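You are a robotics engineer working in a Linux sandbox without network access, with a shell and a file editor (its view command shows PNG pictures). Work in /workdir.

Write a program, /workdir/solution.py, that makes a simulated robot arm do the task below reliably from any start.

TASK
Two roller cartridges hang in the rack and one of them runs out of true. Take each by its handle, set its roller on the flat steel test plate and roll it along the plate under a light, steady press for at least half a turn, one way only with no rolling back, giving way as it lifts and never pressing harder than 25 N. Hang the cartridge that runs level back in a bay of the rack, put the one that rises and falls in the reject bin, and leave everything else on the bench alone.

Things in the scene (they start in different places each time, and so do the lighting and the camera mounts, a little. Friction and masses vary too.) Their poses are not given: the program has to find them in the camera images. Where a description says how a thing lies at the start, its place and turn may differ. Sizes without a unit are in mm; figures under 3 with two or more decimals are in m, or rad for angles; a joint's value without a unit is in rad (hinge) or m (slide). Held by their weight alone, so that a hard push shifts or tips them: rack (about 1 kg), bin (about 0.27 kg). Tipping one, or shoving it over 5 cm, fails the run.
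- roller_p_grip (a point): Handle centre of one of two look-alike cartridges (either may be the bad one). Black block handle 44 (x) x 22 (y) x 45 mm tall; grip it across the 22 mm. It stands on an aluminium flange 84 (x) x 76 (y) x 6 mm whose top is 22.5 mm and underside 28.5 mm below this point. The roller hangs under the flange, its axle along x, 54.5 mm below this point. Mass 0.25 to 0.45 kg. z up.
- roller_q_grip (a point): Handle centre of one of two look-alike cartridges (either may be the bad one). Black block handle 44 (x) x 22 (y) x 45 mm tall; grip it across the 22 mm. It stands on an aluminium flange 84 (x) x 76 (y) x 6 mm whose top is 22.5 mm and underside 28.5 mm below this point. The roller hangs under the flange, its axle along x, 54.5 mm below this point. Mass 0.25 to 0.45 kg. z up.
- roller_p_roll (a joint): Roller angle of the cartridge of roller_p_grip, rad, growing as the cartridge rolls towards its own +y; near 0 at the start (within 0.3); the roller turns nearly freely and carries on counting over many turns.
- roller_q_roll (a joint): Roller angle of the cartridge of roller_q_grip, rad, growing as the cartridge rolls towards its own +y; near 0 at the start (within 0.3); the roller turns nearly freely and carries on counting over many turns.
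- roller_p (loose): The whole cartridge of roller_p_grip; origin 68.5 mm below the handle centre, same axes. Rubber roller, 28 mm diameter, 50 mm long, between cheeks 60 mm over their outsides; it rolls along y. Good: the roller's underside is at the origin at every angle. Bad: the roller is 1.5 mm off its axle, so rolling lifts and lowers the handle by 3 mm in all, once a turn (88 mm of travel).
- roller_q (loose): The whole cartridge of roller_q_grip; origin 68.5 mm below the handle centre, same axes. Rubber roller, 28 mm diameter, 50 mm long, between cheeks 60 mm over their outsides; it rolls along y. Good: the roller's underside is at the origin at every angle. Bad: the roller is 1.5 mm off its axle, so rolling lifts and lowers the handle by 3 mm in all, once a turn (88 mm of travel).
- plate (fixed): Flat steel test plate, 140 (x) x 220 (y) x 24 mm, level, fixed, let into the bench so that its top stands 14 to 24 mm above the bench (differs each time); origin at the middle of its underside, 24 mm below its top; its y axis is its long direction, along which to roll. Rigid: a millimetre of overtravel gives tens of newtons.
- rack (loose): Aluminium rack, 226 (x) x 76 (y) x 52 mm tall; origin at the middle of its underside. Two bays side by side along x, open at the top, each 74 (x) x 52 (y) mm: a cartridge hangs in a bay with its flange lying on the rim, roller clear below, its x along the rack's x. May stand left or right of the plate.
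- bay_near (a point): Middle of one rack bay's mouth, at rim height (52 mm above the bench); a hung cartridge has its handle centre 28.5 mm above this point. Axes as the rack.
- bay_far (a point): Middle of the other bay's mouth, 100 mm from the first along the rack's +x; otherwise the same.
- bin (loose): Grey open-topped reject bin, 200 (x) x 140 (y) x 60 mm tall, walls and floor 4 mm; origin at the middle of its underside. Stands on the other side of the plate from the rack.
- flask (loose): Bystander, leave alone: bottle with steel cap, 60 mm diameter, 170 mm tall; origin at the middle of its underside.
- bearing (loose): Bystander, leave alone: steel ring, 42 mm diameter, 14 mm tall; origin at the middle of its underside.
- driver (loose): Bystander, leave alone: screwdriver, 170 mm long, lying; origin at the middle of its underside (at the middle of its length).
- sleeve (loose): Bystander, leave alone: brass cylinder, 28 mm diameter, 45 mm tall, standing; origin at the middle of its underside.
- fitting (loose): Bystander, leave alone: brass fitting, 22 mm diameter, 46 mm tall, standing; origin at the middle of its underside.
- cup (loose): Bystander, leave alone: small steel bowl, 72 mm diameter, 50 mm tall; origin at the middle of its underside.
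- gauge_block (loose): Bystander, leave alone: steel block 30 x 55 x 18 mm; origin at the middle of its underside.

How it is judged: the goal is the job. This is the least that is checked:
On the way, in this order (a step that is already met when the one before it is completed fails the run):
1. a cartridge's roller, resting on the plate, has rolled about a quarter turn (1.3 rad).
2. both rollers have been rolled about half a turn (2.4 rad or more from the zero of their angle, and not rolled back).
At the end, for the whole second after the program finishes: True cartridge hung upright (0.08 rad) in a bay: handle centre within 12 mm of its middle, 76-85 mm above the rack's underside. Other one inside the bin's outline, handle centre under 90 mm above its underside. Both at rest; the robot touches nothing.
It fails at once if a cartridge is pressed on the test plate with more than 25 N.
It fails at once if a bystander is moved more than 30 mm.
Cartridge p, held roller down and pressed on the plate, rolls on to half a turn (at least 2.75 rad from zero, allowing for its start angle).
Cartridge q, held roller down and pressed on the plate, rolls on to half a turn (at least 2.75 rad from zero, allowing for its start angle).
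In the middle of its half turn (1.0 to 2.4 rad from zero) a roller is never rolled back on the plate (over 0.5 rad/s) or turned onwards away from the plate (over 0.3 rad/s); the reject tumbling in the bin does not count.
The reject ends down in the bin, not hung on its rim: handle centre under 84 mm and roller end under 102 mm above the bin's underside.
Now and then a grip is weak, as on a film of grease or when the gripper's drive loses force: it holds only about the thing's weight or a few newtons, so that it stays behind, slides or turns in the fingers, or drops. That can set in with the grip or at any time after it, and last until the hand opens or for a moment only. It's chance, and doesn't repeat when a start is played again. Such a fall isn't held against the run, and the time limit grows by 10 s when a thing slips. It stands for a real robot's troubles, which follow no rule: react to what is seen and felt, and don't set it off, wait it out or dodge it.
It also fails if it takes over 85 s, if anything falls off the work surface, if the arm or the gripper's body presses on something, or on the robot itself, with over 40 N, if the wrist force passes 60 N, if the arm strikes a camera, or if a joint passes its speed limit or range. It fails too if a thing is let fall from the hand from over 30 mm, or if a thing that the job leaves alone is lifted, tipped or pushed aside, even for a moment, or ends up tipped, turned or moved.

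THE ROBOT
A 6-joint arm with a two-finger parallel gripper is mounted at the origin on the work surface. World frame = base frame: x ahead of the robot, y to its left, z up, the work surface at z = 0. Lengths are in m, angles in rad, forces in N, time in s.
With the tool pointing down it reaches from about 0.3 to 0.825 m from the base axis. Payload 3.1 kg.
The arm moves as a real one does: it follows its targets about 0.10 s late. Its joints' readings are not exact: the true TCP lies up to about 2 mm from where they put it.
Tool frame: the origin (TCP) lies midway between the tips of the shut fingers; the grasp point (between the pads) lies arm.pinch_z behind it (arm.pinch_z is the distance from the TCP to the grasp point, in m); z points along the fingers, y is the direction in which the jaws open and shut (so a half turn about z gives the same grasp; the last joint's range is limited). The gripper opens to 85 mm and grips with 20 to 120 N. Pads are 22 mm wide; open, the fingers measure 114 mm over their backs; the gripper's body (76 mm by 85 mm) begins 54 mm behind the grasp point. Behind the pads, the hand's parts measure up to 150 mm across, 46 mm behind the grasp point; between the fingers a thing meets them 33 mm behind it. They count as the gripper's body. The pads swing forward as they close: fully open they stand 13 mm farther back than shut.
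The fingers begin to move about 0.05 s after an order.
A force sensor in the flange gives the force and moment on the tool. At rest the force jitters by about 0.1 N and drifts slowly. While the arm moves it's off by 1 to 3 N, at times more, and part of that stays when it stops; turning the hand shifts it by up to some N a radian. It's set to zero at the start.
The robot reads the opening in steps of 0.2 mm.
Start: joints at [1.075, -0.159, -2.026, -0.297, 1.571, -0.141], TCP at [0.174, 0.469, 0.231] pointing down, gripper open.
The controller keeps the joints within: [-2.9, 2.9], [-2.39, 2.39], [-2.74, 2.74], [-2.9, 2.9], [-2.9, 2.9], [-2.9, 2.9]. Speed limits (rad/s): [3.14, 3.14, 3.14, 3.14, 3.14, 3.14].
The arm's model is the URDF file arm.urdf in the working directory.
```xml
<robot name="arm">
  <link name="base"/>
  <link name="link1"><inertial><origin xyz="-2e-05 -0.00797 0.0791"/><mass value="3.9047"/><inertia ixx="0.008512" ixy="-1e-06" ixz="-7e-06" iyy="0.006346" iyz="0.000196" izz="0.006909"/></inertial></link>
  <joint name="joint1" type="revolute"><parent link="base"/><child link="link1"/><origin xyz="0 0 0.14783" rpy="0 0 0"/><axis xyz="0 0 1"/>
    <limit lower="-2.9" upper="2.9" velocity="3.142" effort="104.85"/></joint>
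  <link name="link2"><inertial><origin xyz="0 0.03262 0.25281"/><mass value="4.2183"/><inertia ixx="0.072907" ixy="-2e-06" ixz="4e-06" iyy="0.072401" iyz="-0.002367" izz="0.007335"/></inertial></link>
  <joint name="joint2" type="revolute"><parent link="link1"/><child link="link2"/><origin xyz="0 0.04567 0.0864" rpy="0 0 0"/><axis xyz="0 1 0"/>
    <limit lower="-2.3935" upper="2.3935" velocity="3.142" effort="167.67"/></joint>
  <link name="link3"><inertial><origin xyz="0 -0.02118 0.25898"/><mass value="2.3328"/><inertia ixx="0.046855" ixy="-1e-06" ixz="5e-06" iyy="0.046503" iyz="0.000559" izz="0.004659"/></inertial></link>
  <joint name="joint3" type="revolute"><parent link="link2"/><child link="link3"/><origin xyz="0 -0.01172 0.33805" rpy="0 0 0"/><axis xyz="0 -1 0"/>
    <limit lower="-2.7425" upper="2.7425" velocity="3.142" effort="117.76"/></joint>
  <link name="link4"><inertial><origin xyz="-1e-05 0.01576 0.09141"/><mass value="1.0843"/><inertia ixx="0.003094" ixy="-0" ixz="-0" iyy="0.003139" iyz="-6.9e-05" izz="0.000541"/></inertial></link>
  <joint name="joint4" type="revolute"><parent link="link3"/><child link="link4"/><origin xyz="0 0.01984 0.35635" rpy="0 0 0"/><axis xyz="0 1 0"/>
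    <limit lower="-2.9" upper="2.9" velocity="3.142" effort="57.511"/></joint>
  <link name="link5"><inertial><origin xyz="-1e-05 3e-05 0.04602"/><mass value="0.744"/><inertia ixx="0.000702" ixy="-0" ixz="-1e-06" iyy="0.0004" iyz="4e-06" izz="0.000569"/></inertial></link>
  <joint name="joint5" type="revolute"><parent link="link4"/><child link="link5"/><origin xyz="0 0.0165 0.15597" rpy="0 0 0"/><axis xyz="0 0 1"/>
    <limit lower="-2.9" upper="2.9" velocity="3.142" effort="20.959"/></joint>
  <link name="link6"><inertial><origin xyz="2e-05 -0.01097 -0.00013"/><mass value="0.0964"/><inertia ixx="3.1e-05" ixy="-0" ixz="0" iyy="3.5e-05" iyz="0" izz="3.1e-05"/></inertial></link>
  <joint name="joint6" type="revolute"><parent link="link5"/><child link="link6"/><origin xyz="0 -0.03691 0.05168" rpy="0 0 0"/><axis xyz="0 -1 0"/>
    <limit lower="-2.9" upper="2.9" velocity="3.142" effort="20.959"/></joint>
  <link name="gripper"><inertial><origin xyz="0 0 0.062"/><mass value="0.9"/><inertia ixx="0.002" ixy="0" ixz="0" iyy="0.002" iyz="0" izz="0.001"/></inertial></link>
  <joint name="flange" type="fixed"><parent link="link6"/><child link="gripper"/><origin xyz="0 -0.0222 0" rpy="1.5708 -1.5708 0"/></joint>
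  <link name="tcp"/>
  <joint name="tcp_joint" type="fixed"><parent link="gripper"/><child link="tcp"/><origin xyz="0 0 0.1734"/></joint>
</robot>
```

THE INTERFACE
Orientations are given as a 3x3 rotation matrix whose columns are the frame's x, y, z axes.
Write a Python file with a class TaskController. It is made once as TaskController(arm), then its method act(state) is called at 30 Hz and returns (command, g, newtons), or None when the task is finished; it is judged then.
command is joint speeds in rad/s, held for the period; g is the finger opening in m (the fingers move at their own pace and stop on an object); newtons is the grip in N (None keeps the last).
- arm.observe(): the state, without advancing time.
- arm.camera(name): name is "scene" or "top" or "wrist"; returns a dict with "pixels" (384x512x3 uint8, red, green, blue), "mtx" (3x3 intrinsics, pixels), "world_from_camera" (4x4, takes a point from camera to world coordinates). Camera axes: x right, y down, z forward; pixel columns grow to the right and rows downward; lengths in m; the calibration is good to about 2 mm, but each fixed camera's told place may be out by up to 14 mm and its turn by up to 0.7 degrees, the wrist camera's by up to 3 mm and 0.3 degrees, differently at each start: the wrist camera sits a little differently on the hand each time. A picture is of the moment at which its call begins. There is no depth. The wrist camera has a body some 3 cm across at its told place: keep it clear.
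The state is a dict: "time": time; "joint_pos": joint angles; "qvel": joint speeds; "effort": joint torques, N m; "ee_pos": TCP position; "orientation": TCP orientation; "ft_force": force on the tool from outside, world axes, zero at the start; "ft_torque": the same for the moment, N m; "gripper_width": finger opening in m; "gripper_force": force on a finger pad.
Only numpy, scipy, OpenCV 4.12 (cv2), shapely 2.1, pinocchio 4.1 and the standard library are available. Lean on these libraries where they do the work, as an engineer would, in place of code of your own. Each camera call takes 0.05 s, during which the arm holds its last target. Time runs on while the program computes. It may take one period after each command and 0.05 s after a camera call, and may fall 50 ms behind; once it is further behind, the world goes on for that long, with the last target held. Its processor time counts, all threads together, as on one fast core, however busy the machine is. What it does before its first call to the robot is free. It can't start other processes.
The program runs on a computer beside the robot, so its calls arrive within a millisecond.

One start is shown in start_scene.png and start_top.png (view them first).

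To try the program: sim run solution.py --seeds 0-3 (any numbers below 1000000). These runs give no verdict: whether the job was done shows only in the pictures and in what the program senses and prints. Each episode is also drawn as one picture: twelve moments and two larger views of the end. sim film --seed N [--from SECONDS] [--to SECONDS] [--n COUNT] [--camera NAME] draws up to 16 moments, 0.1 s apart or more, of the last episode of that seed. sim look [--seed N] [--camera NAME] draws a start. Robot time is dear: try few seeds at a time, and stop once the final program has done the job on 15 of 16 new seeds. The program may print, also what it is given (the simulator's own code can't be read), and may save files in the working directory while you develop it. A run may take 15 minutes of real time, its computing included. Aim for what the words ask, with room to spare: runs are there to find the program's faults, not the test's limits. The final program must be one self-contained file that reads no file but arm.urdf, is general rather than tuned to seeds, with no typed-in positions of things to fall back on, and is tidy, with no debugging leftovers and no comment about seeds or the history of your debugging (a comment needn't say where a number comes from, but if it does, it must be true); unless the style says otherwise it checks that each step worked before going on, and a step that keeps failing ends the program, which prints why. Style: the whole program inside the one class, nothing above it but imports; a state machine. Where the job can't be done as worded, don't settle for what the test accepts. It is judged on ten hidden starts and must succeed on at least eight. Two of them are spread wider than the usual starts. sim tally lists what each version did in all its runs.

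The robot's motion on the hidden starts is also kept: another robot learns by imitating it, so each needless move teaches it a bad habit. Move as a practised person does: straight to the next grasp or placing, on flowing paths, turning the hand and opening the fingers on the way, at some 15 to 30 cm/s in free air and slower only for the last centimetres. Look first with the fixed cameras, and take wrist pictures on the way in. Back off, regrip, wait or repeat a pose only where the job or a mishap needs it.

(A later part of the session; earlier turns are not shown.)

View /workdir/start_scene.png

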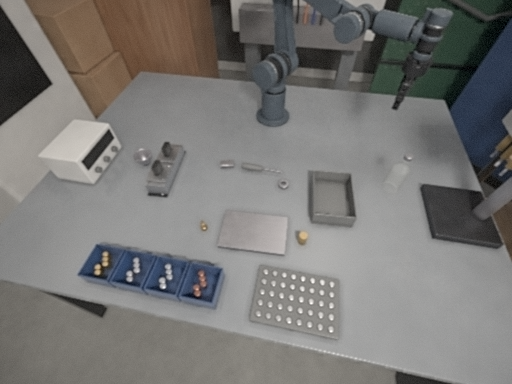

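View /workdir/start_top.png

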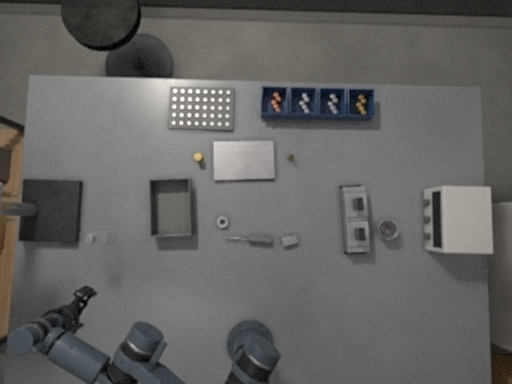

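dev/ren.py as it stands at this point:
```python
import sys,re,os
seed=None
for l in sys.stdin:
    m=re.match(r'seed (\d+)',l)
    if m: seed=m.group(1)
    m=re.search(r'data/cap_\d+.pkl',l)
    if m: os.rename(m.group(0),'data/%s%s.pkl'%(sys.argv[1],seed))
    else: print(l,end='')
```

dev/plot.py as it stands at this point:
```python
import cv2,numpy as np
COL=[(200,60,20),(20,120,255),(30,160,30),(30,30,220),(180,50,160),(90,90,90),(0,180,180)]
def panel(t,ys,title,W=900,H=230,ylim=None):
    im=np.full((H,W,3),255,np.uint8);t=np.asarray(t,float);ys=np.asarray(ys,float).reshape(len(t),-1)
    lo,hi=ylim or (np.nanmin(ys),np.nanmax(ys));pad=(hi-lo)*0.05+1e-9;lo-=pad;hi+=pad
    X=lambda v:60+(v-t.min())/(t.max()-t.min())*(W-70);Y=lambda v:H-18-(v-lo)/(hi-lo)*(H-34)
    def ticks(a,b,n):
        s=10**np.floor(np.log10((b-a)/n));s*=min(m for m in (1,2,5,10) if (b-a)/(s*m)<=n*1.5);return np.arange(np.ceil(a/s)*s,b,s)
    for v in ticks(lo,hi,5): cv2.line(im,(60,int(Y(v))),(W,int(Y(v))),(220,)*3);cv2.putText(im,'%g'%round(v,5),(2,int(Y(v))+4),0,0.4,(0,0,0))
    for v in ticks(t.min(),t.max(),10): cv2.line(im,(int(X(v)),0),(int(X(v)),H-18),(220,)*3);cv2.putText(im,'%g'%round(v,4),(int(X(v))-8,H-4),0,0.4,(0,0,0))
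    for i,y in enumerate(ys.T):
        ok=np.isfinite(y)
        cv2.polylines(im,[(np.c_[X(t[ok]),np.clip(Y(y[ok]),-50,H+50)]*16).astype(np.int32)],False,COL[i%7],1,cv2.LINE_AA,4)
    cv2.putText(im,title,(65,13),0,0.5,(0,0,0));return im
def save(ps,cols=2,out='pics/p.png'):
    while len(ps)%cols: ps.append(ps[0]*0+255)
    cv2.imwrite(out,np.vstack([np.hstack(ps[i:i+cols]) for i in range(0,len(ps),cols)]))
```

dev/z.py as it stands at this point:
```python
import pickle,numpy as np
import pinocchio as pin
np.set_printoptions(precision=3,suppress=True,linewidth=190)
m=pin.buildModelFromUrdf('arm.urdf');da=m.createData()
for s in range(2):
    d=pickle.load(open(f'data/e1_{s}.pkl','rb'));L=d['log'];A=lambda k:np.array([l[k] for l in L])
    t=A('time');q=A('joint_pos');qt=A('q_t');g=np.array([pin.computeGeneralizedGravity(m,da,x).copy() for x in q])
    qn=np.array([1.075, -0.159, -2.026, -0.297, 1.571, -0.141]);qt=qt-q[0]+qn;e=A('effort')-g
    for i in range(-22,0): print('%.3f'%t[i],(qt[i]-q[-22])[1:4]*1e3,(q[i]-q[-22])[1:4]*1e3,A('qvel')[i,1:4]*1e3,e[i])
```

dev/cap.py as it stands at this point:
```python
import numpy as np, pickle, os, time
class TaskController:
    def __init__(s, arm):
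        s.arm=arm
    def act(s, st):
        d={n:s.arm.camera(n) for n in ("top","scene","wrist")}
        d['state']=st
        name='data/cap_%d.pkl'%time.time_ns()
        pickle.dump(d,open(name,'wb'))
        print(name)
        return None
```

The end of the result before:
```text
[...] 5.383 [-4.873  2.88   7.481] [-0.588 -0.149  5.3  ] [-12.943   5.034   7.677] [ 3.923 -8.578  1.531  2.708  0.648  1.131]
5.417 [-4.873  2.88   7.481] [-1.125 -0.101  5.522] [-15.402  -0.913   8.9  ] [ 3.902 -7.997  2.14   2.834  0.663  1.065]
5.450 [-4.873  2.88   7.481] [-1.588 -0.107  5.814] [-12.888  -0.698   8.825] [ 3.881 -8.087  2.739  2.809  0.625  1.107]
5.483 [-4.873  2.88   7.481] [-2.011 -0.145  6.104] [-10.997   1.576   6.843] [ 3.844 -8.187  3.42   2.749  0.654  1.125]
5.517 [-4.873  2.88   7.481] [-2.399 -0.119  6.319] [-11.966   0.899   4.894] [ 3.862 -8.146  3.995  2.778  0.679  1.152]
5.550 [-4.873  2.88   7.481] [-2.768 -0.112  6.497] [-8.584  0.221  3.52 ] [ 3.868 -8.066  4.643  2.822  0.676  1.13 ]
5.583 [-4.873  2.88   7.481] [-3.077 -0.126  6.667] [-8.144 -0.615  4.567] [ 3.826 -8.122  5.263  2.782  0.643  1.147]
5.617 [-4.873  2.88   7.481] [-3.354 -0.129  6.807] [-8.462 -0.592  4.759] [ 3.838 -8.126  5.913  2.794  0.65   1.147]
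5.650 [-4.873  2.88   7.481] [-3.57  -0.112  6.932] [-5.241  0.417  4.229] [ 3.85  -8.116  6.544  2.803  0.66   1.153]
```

```bash
cd /workdir; (cat dev/v1.py | sed '/^if __name__/,$d'; cat dev/v2.py | sed '/^if __name__/,$d' | sed 1d; cat <<'E'
import pinocchio as pin
class TaskController:
    def __init__(s, arm):
        s.arm=arm; s.m=pin.buildModelFromUrdf('arm.urdf'); s.d=s.m.createData(); s.f=s.m.getFrameId('tcp')
        s.g=s.run(); s.log=[]; s.pics=[]; s.open=0.085; s.tag=''; s.off=np.zeros(6); s.f0=0
    def ik(s,p,R,q):
        q=q.copy()
        for _ in range(4):
            J=pin.computeFrameJacobian(s.m,s.d,q,s.f,pin.LOCAL_WORLD_ALIGNED); pin.framesForwardKinematics(s.m,s.d,q); M=s.d.oMf[s.f]
            e=np.r_[p-M.translation,pin.log3(R@M.rotation.T)]
            q+=np.linalg.solve(J,e)
        return q
    def step(s):
        q=s.ik(s.p,s.R,s.q)+s.off;v=(q-s.q)*30;s.q=q;return v
    def move(s,p,yaw,T):
        R1=rz(yaw)@np.diag([1,-1,-1.]);n=int(T*30);p0,R0=s.p,s.R;w=pin.log3(R1@R0.T)
        for i in range(1,n+1):
            u=i/n;u=u*u*(3-2*u);s.p=p0+(p-p0)*u;s.R=pin.exp3(w*u)@R0
            yield s.step()
    def pic(s,n='wrist'):
        st=s.arm.observe();c=s.arm.camera(n);s.pics.append((st,c));return c
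    def run(s):
        s.fixed={n:s.arm.camera(n) for n in ('top','scene')}
        v=prep(s.fixed['top']);o=search(v)
        s.q=np.array([1.075, -0.159, -2.026, -0.297, 1.571, -0.141]);s.p=s.st['ee_pos'].copy();s.R=s.st['orientation'].copy()
        _,x,y,yaw=o['rack'][0]
        R0,_=fit(v,M['rack'],pose(x,y,0,yaw),0.012,0.004,0.04,2)
        s.open=0.05
        yield from s.move((R0@[-0.05,0,0.2,1])[:3],yaw,2.5)
        w=prep(s.pic(),1.0,0.02);w['rows']=232
        R,a=fit(w,M['rack'],R0,0.032,0.002,0,2);off=R[:3,3]-R0[:3,3]
        C=[fit(w,M['cart'],R@pose(x,0,0.0805,0),0.006,0.0015,0.04,4)[0] for x in (-.05,.05)]
        _,px,py,pyaw=o['plate'][0];P=pose(px+off[0],py+off[1],0,pyaw)
        _,bx,by,byaw=o['bin'][0];B=pose(bx+off[0],by+off[1],0,byaw)
        s.poses=dict(P=P,B=B,C=C,R=R)
        zg=0.0805-0.0187+0.002
        for k,T in enumerate(C):
            yaw=np.arctan2(T[1,0],T[0,0]);xy=T[:2,3];s.open=0.05
            yield from s.move(np.r_[xy,0.14],yaw,0.7 if k==0 else 2)
            yield from s.move(np.r_[xy,zg],yaw,0.9)
            yield from s.move(s.p,yaw,0.2)
            s.open=0;s.tag='grip'
            yield from s.move(s.p,yaw,0.7);s.pic();s.tag='lift'
            yield from s.move(np.r_[xy,0.14],yaw,0.8);s.pic()
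            st=(P@[0,-0.05,0,1])[:2]
            yield from s.move(np.r_[st,0.13],pyaw,1.4);s.pic()
            yield from s.move(np.r_[st,zg-0.012+0.024+0.008],pyaw,0.8);s.pic()
            s.tag='down';F=[]
            while True:
                F.append(s.st['ft_force'][2])
                if len(F)>12:
                    s.f0=np.mean(F[-12:-4])
                    if F[-1]-s.f0>3: break
                s.p=s.p-[0,0,0.005/30];yield s.step()
            s.tag='hold';z0=s.p[2]=s.st['ee_pos'][2];I=0;d=0
            for i in range(30*15):
                e=s.st['ft_force'][2]-s.f0-9
                I+=e*0.0006/30;s.p=s.p.copy();s.p[2]=z0+I+e*0.0002
                if i>60:
                    s.tag='roll';sp=min(0.009,(i-60)/30*0.006);s.p[:2]+=P[:2,1]*sp/30;d+=sp/30
                if d>0.1 or e>12: break
                yield s.step()
            s.tag='up';s.pic()
            yield from s.move(np.r_[s.p[:2],0.14],pyaw,0.8)
            if k==0:
                yield from s.move(np.r_[B[:2,3],0.14],byaw,1.6);s.pic()
                yield from s.move(np.r_[B[:2,3],zg-0.012+0.004+0.004],byaw,1)
            else:
                yield from s.move(np.r_[P[:2,3],0.12],pyaw,0.6)
            yield from s.move(s.p,np.arctan2(s.R[1,0],s.R[0,0]),0.3)
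            s.open=0.05;s.tag='open'
            yield from s.move(s.p,np.arctan2(s.R[1,0],s.R[0,0]),0.5)
            yield from s.move(np.r_[s.p[:2],0.2],np.arctan2(s.R[1,0],s.R[0,0]),1);s.pic()
        yield from s.move(s.p,pyaw,0.5);s.pic();s.pic('top');s.pic('scene')
    def act(s, st):
        s.st=st
        v=next(s.g,None)
        s.log.append(dict(st,q_t=s.q.copy(),p_t=s.p.copy(),tag=s.tag,f0=s.f0))
        if v is None:
            name='data/cap_%d.pkl'%time.time_ns()
            pickle.dump(dict(s.fixed,log=s.log,pics=s.pics,poses=s.poses),open(name,'wb'));print(name)
            return None
        return v,s.open,60
E
) > dev/e2.py; time sim run dev/e2.py --seeds 0-1 | python3 dev/ren.py e2_
cat > dev/z.py <<'E'
import pickle,cv2,numpy as np,sys,os
from plot import *
import pinocchio as pin
m=pin.buildModelFromUrdf('arm.urdf');da=m.createData()
for s in range(2):
    ps=[]
    d=pickle.load(open(f'data/e2_{s}.pkl','rb'));L=[l for l in d['log'] if l['tag'] in('down','hold','roll')]
    t=np.array([l['time'] for l in L]);k=np.argmax(np.diff(t))+1
    for LL in (L[:k],L[k:]):
        A=lambda k:np.array([l[k] for l in LL])
        t=A('time');q=A('joint_pos');g=np.array([pin.computeGeneralizedGravity(m,da,x).copy() for x in q])
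        F=A('ft_force');F=F-F[5:12].mean(0);z=np.c_[A('ee_pos')[:,2],A('p_t')[:,2]]*1e3
        ps.append([panel(t,F,'F'),panel(t,z,'z, zt',ylim=(z[-1,0]-5,z[-1,0]+5)),panel(t,A('effort')-g,'effort-g'),panel(t,(q-q[-200])*1e3,'q',ylim=(-25,25))])
    save([p for pair in zip(*ps) for p in pair],out=f'pics/p{s}.png')
    ims=[c['pixels'][:,:,::-1] for _,c in d['pics']];ims+=[ims[0]*0]*(-len(ims)%4)
    cv2.imwrite(f'pics/r{s}.png',np.vstack([np.hstack(ims[i:i+4]) for i in range(0,len(ims),4)]))
E
python3 dev/z.py
```

```text
seed 0: ran (60.87 s, 0.05 s of it while the program computed)
  peaks (forces smoothed over 0.04 s; joint_speed as a share of its limit): {'wrist_N': 10.67, 'joint_speed': 0.41}
  printed:
seed 1: ran (71.02 s)
  peaks (forces smoothed over 0.04 s; joint_speed as a share of its limit): {'wrist_N': 16.0, 'joint_speed': 0.44}
  printed:
seed 0 drawn, picture: /workdir/pics/film_25_0.png
seed 1 drawn, picture: /workdir/pics/film_25_1.png
2 run

real	1m30.449s
user	0m0.064s
sys	0m0.011s
```

View /workdir/pics/p0.png

View /workdir/pics/p1.png

View /workdir/pics/r0.png

View /workdir/pics/r1.png

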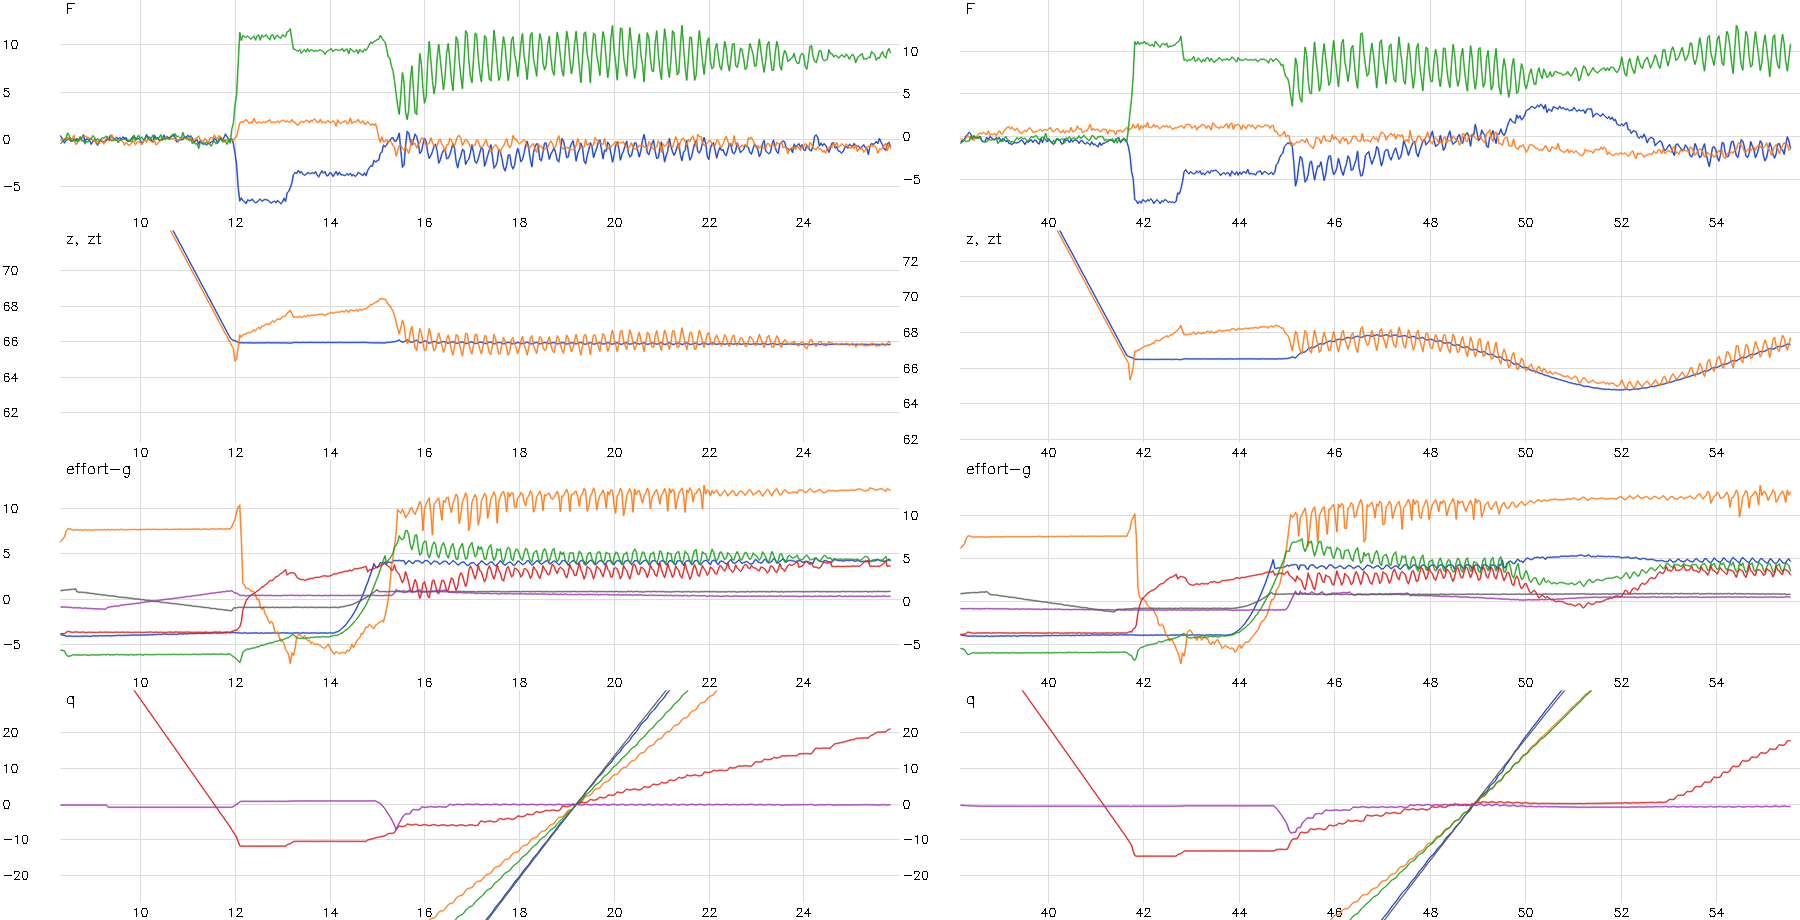

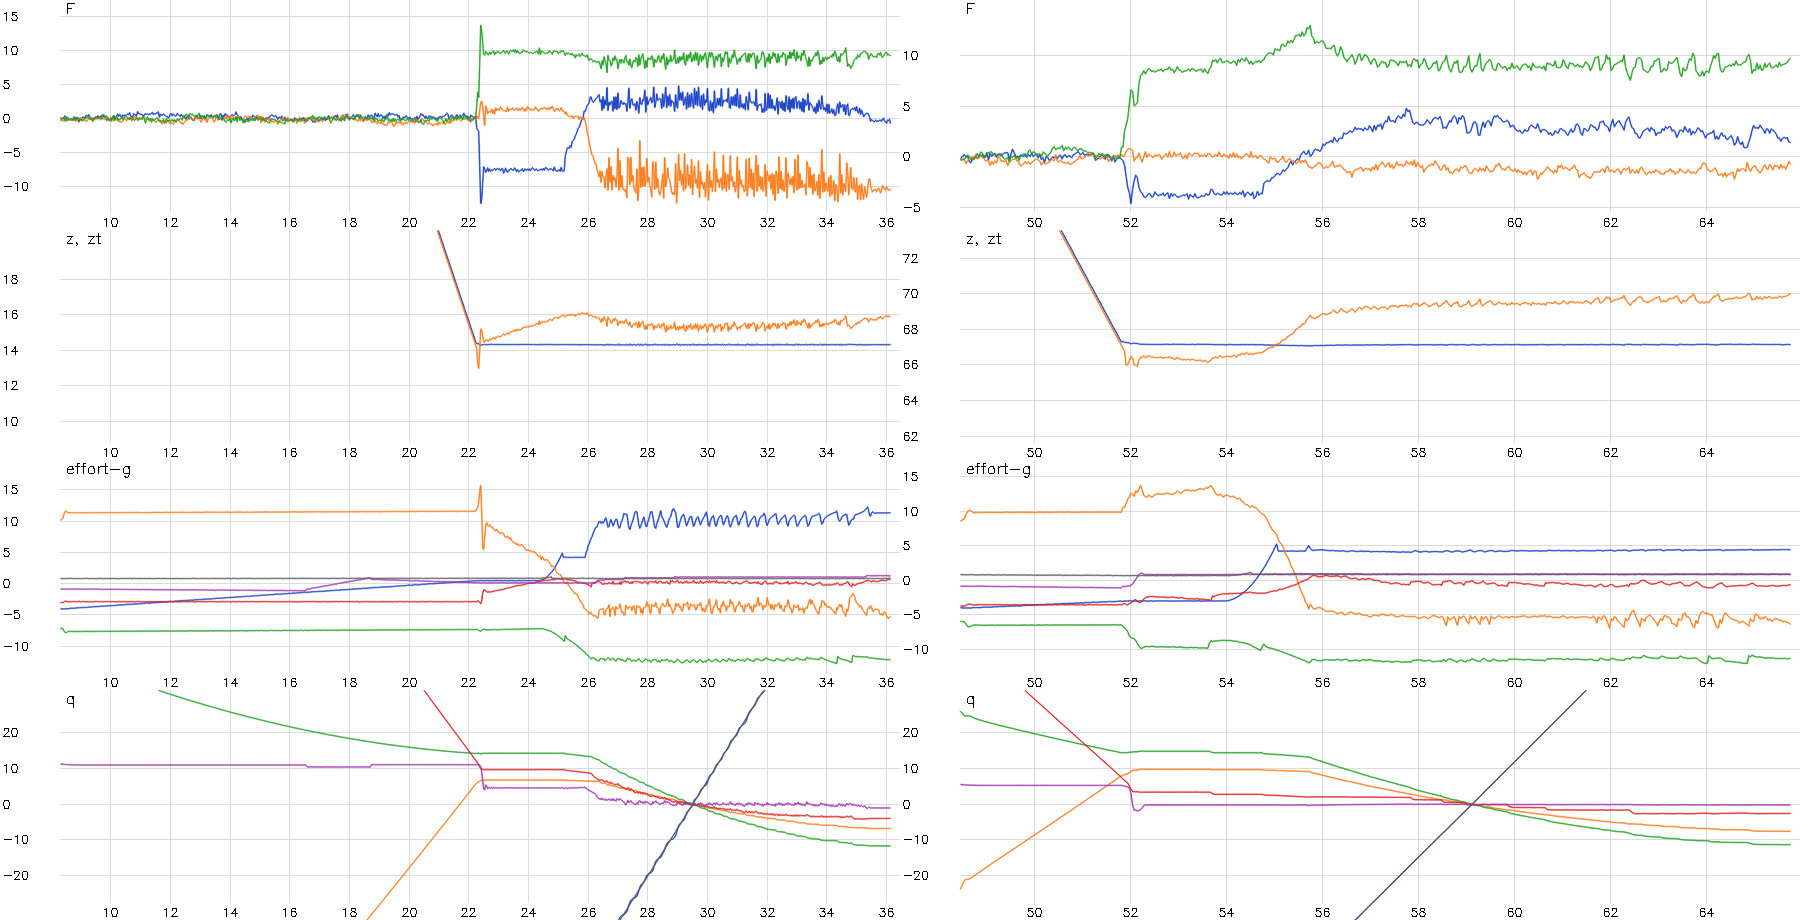

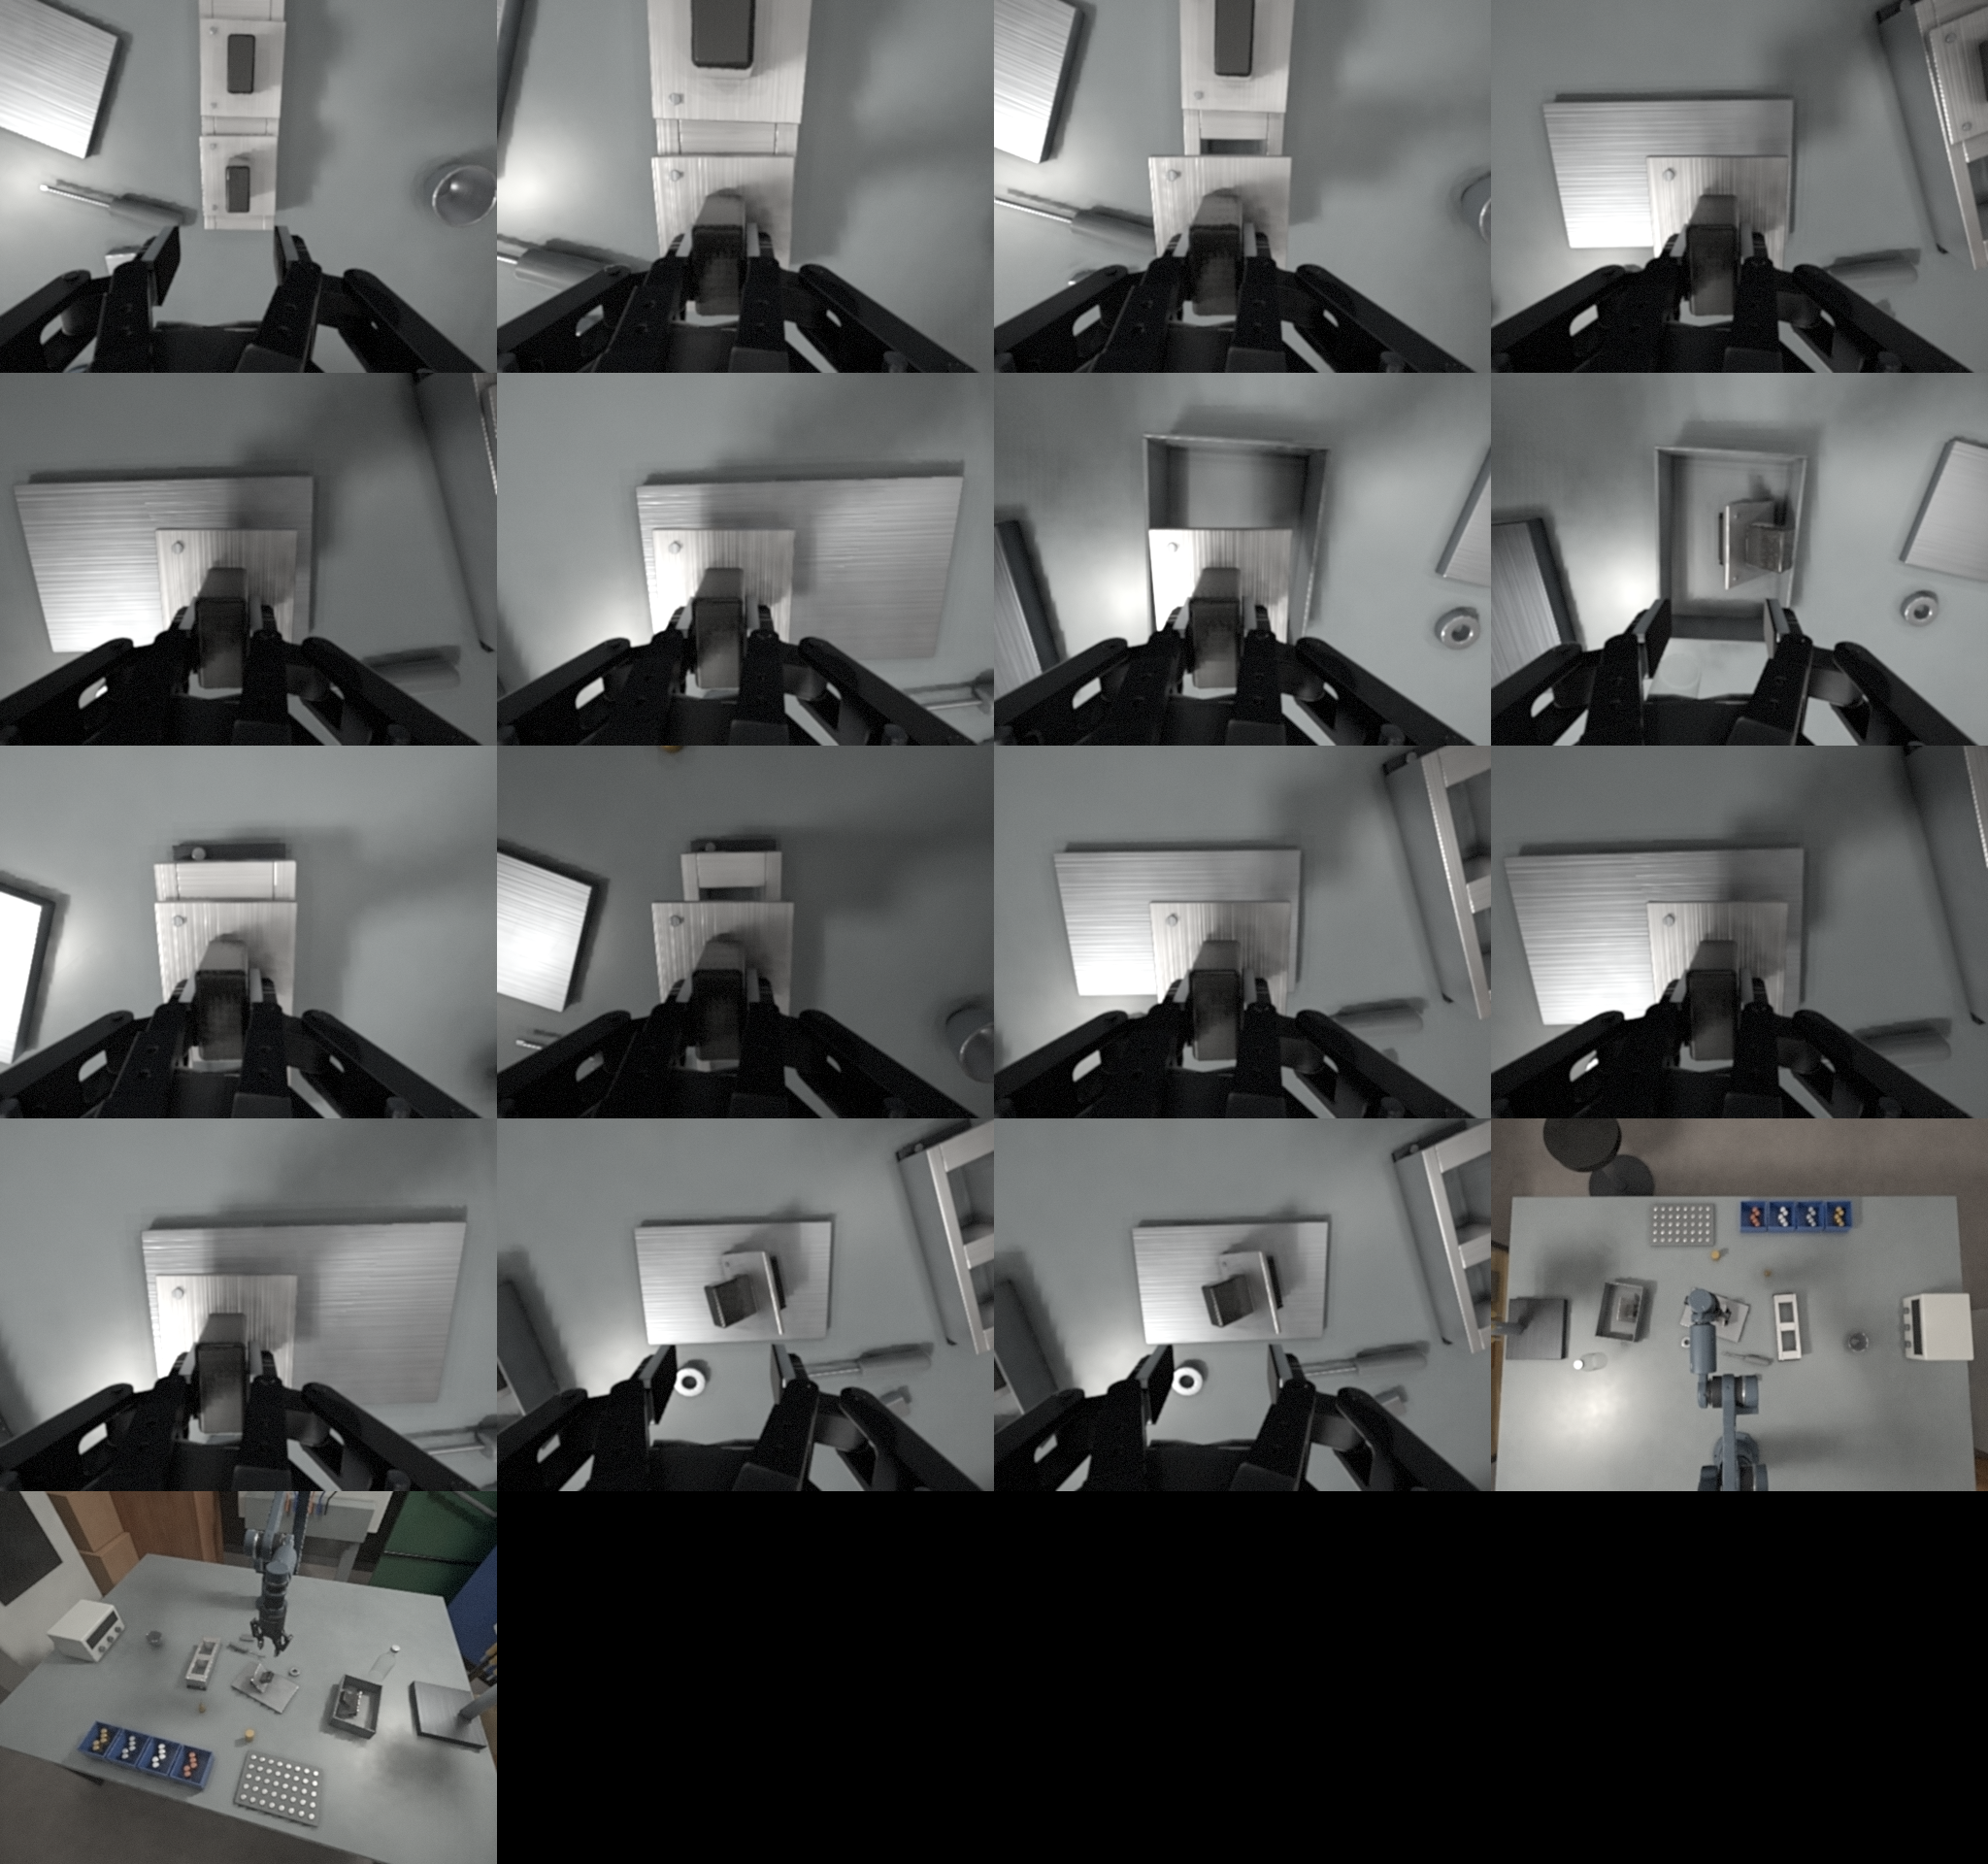

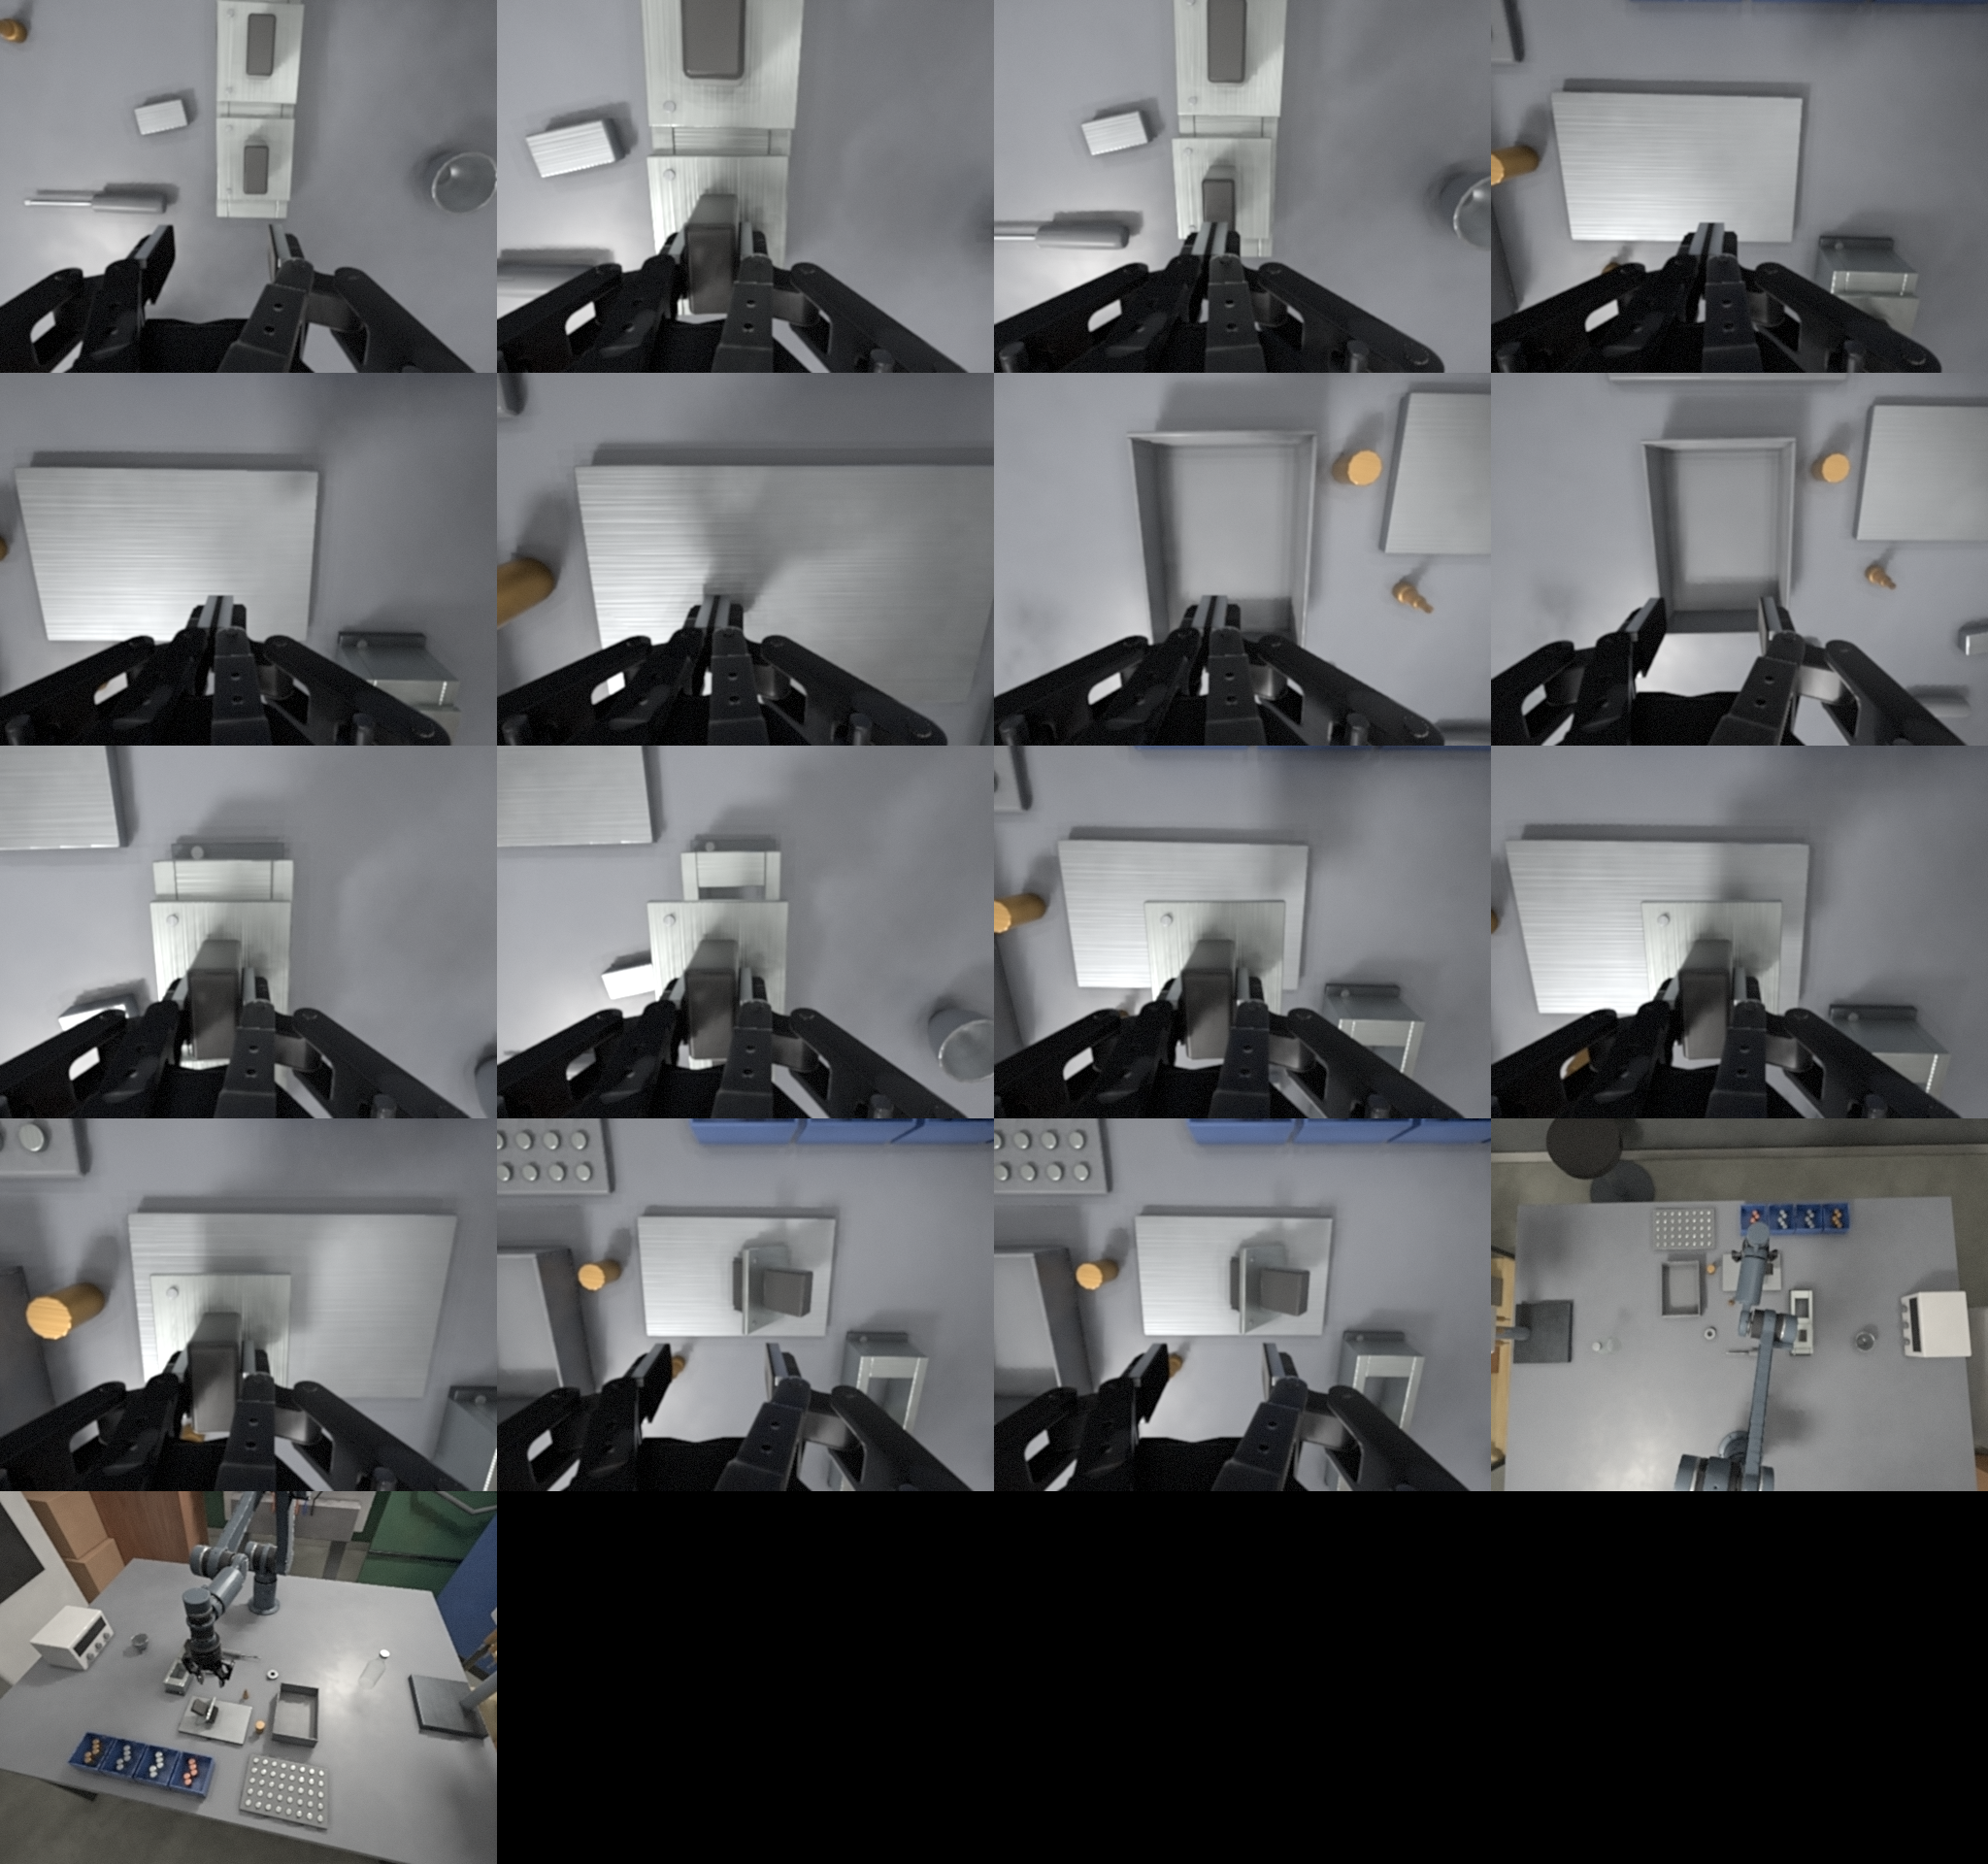

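```bash
cd /workdir; cat > dev/z.py <<'E'
import pickle,cv2,numpy as np,sys,os
from plot import *
ps=[]
for s,t0,t1 in ((0,4,8),(1,4,8),(1,43,48)):
    d=pickle.load(open(f'data/e2_{s}.pkl','rb'));LL=[l for l in d['log'] if t0<l['time']<t1]
    A=lambda k:np.array([l[k] for l in LL]);t=A('time')
    ps.append([panel(t,A('ft_force')-A('ft_force')[:10].mean(0),'F',W=640),panel(t,A('ft_torque')-A('ft_torque')[:10].mean(0),'M',W=640),panel(t,np.c_[A('gripper_width')*1e3,A('gripper_force')],'w,f',W=640),panel(t,A('ee_pos')[:,2]*1e3,'z',W=640)])
    print(A('gripper_width')[::4],A('gripper_force')[::4].round(1))
save([p for pair in zip(*ps) for p in pair],cols=3)
for s in (0,1):
  d=pickle.load(open(f'data/e2_{s}.pkl','rb'))
  L=d['log'];i=[i for i in range(1,len(L)) if L[i]['tag']=='hold' and L[i-1]['tag']=='down'][-1]
  for l in L[i-7:i+8]: print('%.3f %.3f %.3f'%(l['time'],l['p_t'][2]*1e3,l['ee_pos'][2]*1e3),(l['ft_force']-L[i-10]['ft_force']).round(1),(l['ft_torque']-L[i-10]['ft_torque']).round(2))
E
python3 dev/z.py
```

View /workdir/pics/p.png

```text
[0.049995 0.049995 0.049995 0.049995 0.044055 0.024255 0.021285 0.021285
 0.021285 0.021285 0.021285 0.021285 0.021285 0.021285 0.021285 0.021285
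 0.021285 0.021285 0.021285 0.021285 0.021285 0.021285 0.021285 0.021285
 0.021285 0.021285 0.021285 0.021285 0.021285] [ 0.   0.   0.   0.   0.   0.  60.3 60.3 60.3 60.3 59.7 59.6 59.6 59.6
 59.6 59.7 59.7 59.7 59.7 59.7 59.7 59.7 59.7 59.7 59.7 59.8 59.8 59.8
 59.8]
[0.049995 0.049995 0.049995 0.049995 0.044055 0.024255 0.021285 0.021615
 0.021945 0.021945 0.021945 0.021945 0.02178  0.011385 0.       0.
 0.       0.       0.       0.       0.       0.       0.       0.
 0.       0.       0.       0.       0.      ] [ 0.   0.   0.   0.   0.   0.3 60.2 42.5 10.7 10.6 10.4  7.5  9.8  0.
  0.   0.   0.   0.   0.   0.   0.   0.   0.   0.   0.   0.   0.   0.
  0. ]
[0.049995 0.049995 0.049995 0.049995 0.049995 0.049995 0.049995 0.049995
 0.049995 0.049995 0.049995 0.049995 0.049995 0.03432  0.021285 0.021285
 0.021285 0.021285 0.021285 0.021285 0.021285 0.021285 0.021285 0.021285
 0.021285 0.021285 0.021285 0.021285 0.021285 0.021285 0.021285 0.021285
 0.021285 0.021285 0.021285 0.021285 0.021285] [ 0.   0.   0.   0.   0.   0.   0.   0.   0.   0.   0.   0.   0.   0.
 60.  59.5 59.5 59.5 59.8 58.8 58.8 58.8 58.8 58.9 58.9 58.9 58.9 58.9
 58.9 58.9 58.9 58.9 58.9 58.9 59.1 59.1 59.1]
41.467 67.300 67.568 [0.5 0.  0.4] [0.   0.   0.01]
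41.500 67.133 67.400 [-0.1  0.2  0.1] [ 0.    0.01 -0.  ]
41.533 66.967 67.233 [ 0.1 -0.1  0.4] [0.01 0.01 0.  ]
41.567 66.800 67.063 [ 0.3 -0.   0.5] [0.01 0.01 0.  ]
41.600 66.633 66.904 [0.3 0.3 0.2] [ 0.01 -0.    0.01]
41.633 66.467 66.733 [-0.   0.5  0.1] [0.01 0.01 0.01]
41.667 66.300 66.680 [-0.6  0.1  1.5] [0.01 0.23 0.  ]
41.700 65.375 66.645 [-1.6  0.3  3.5] [0.03 0.46 0.01]
41.733 65.623 66.614 [-3.5  0.4  5.2] [0.03 0.78 0.01]
41.767 66.081 66.578 [-4.3  0.8  7.6] [0.09 0.96 0.01]
41.800 66.975 66.517 [-6.7  0.4 11.8] [ 0.16  1.64 -0.  ]
41.833 66.948 66.521 [-6.9  0.5 11.5] [ 0.11  1.68 -0.  ]
41.867 67.068 66.517 [-7.2  0.9 11.8] [0.17 1.7  0.  ]
41.900 67.049 66.515 [-7.   0.2 11.5] [0.13 1.66 0.  ]
41.933 67.143 66.516 [-7.2  0.7 11.7] [ 0.16  1.68 -0.  ]
51.667 67.800 67.992 [-0.5  0.4 -0.1] [-0.   -0.01 -0.01]
51.700 67.633 67.823 [-0.2  0.3 -0. ] [ 0.    0.   -0.01]
51.733 67.467 67.652 [-0.2  0.4  0.1] [ 0.01 -0.01 -0.01]
51.767 67.300 67.485 [-0.1  0.3 -0.1] [-0.   -0.01 -0.01]
51.800 67.133 67.321 [-0.2  0.5  1. ] [ 0.02  0.04 -0.  ]
51.833 66.967 67.344 [-0.4  0.2  1. ] [ 0.04  0.03 -0.  ]
51.867 66.800 67.301 [-0.8  0.3  2.6] [0.11 0.25 0.  ]
51.900 66.024 67.293 [-2.   0.7  3.2] [ 0.13  0.44 -0.01]
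51.933 66.046 67.278 [-3.   1.   3.8] [ 0.14  0.66 -0.01]
51.967 66.273 67.264 [-3.6  1.   5.3] [ 0.16  0.76 -0.01]
52.000 66.495 67.223 [-4.6  1.   6.7] [ 0.21  1.   -0.01]
52.033 66.413 67.236 [-3.2  0.8  6.5] [ 0.15  0.73 -0.01]
52.067 66.054 67.246 [-2.4 -0.2  5.1] [ 0.08  0.47 -0.01]
52.100 65.999 67.236 [-1.8  0.1  5.2] [ 0.09  0.45 -0.01]
52.133 65.971 67.241 [-2.1  0.2  5.4] [ 0.04  0.47 -0.01]
```

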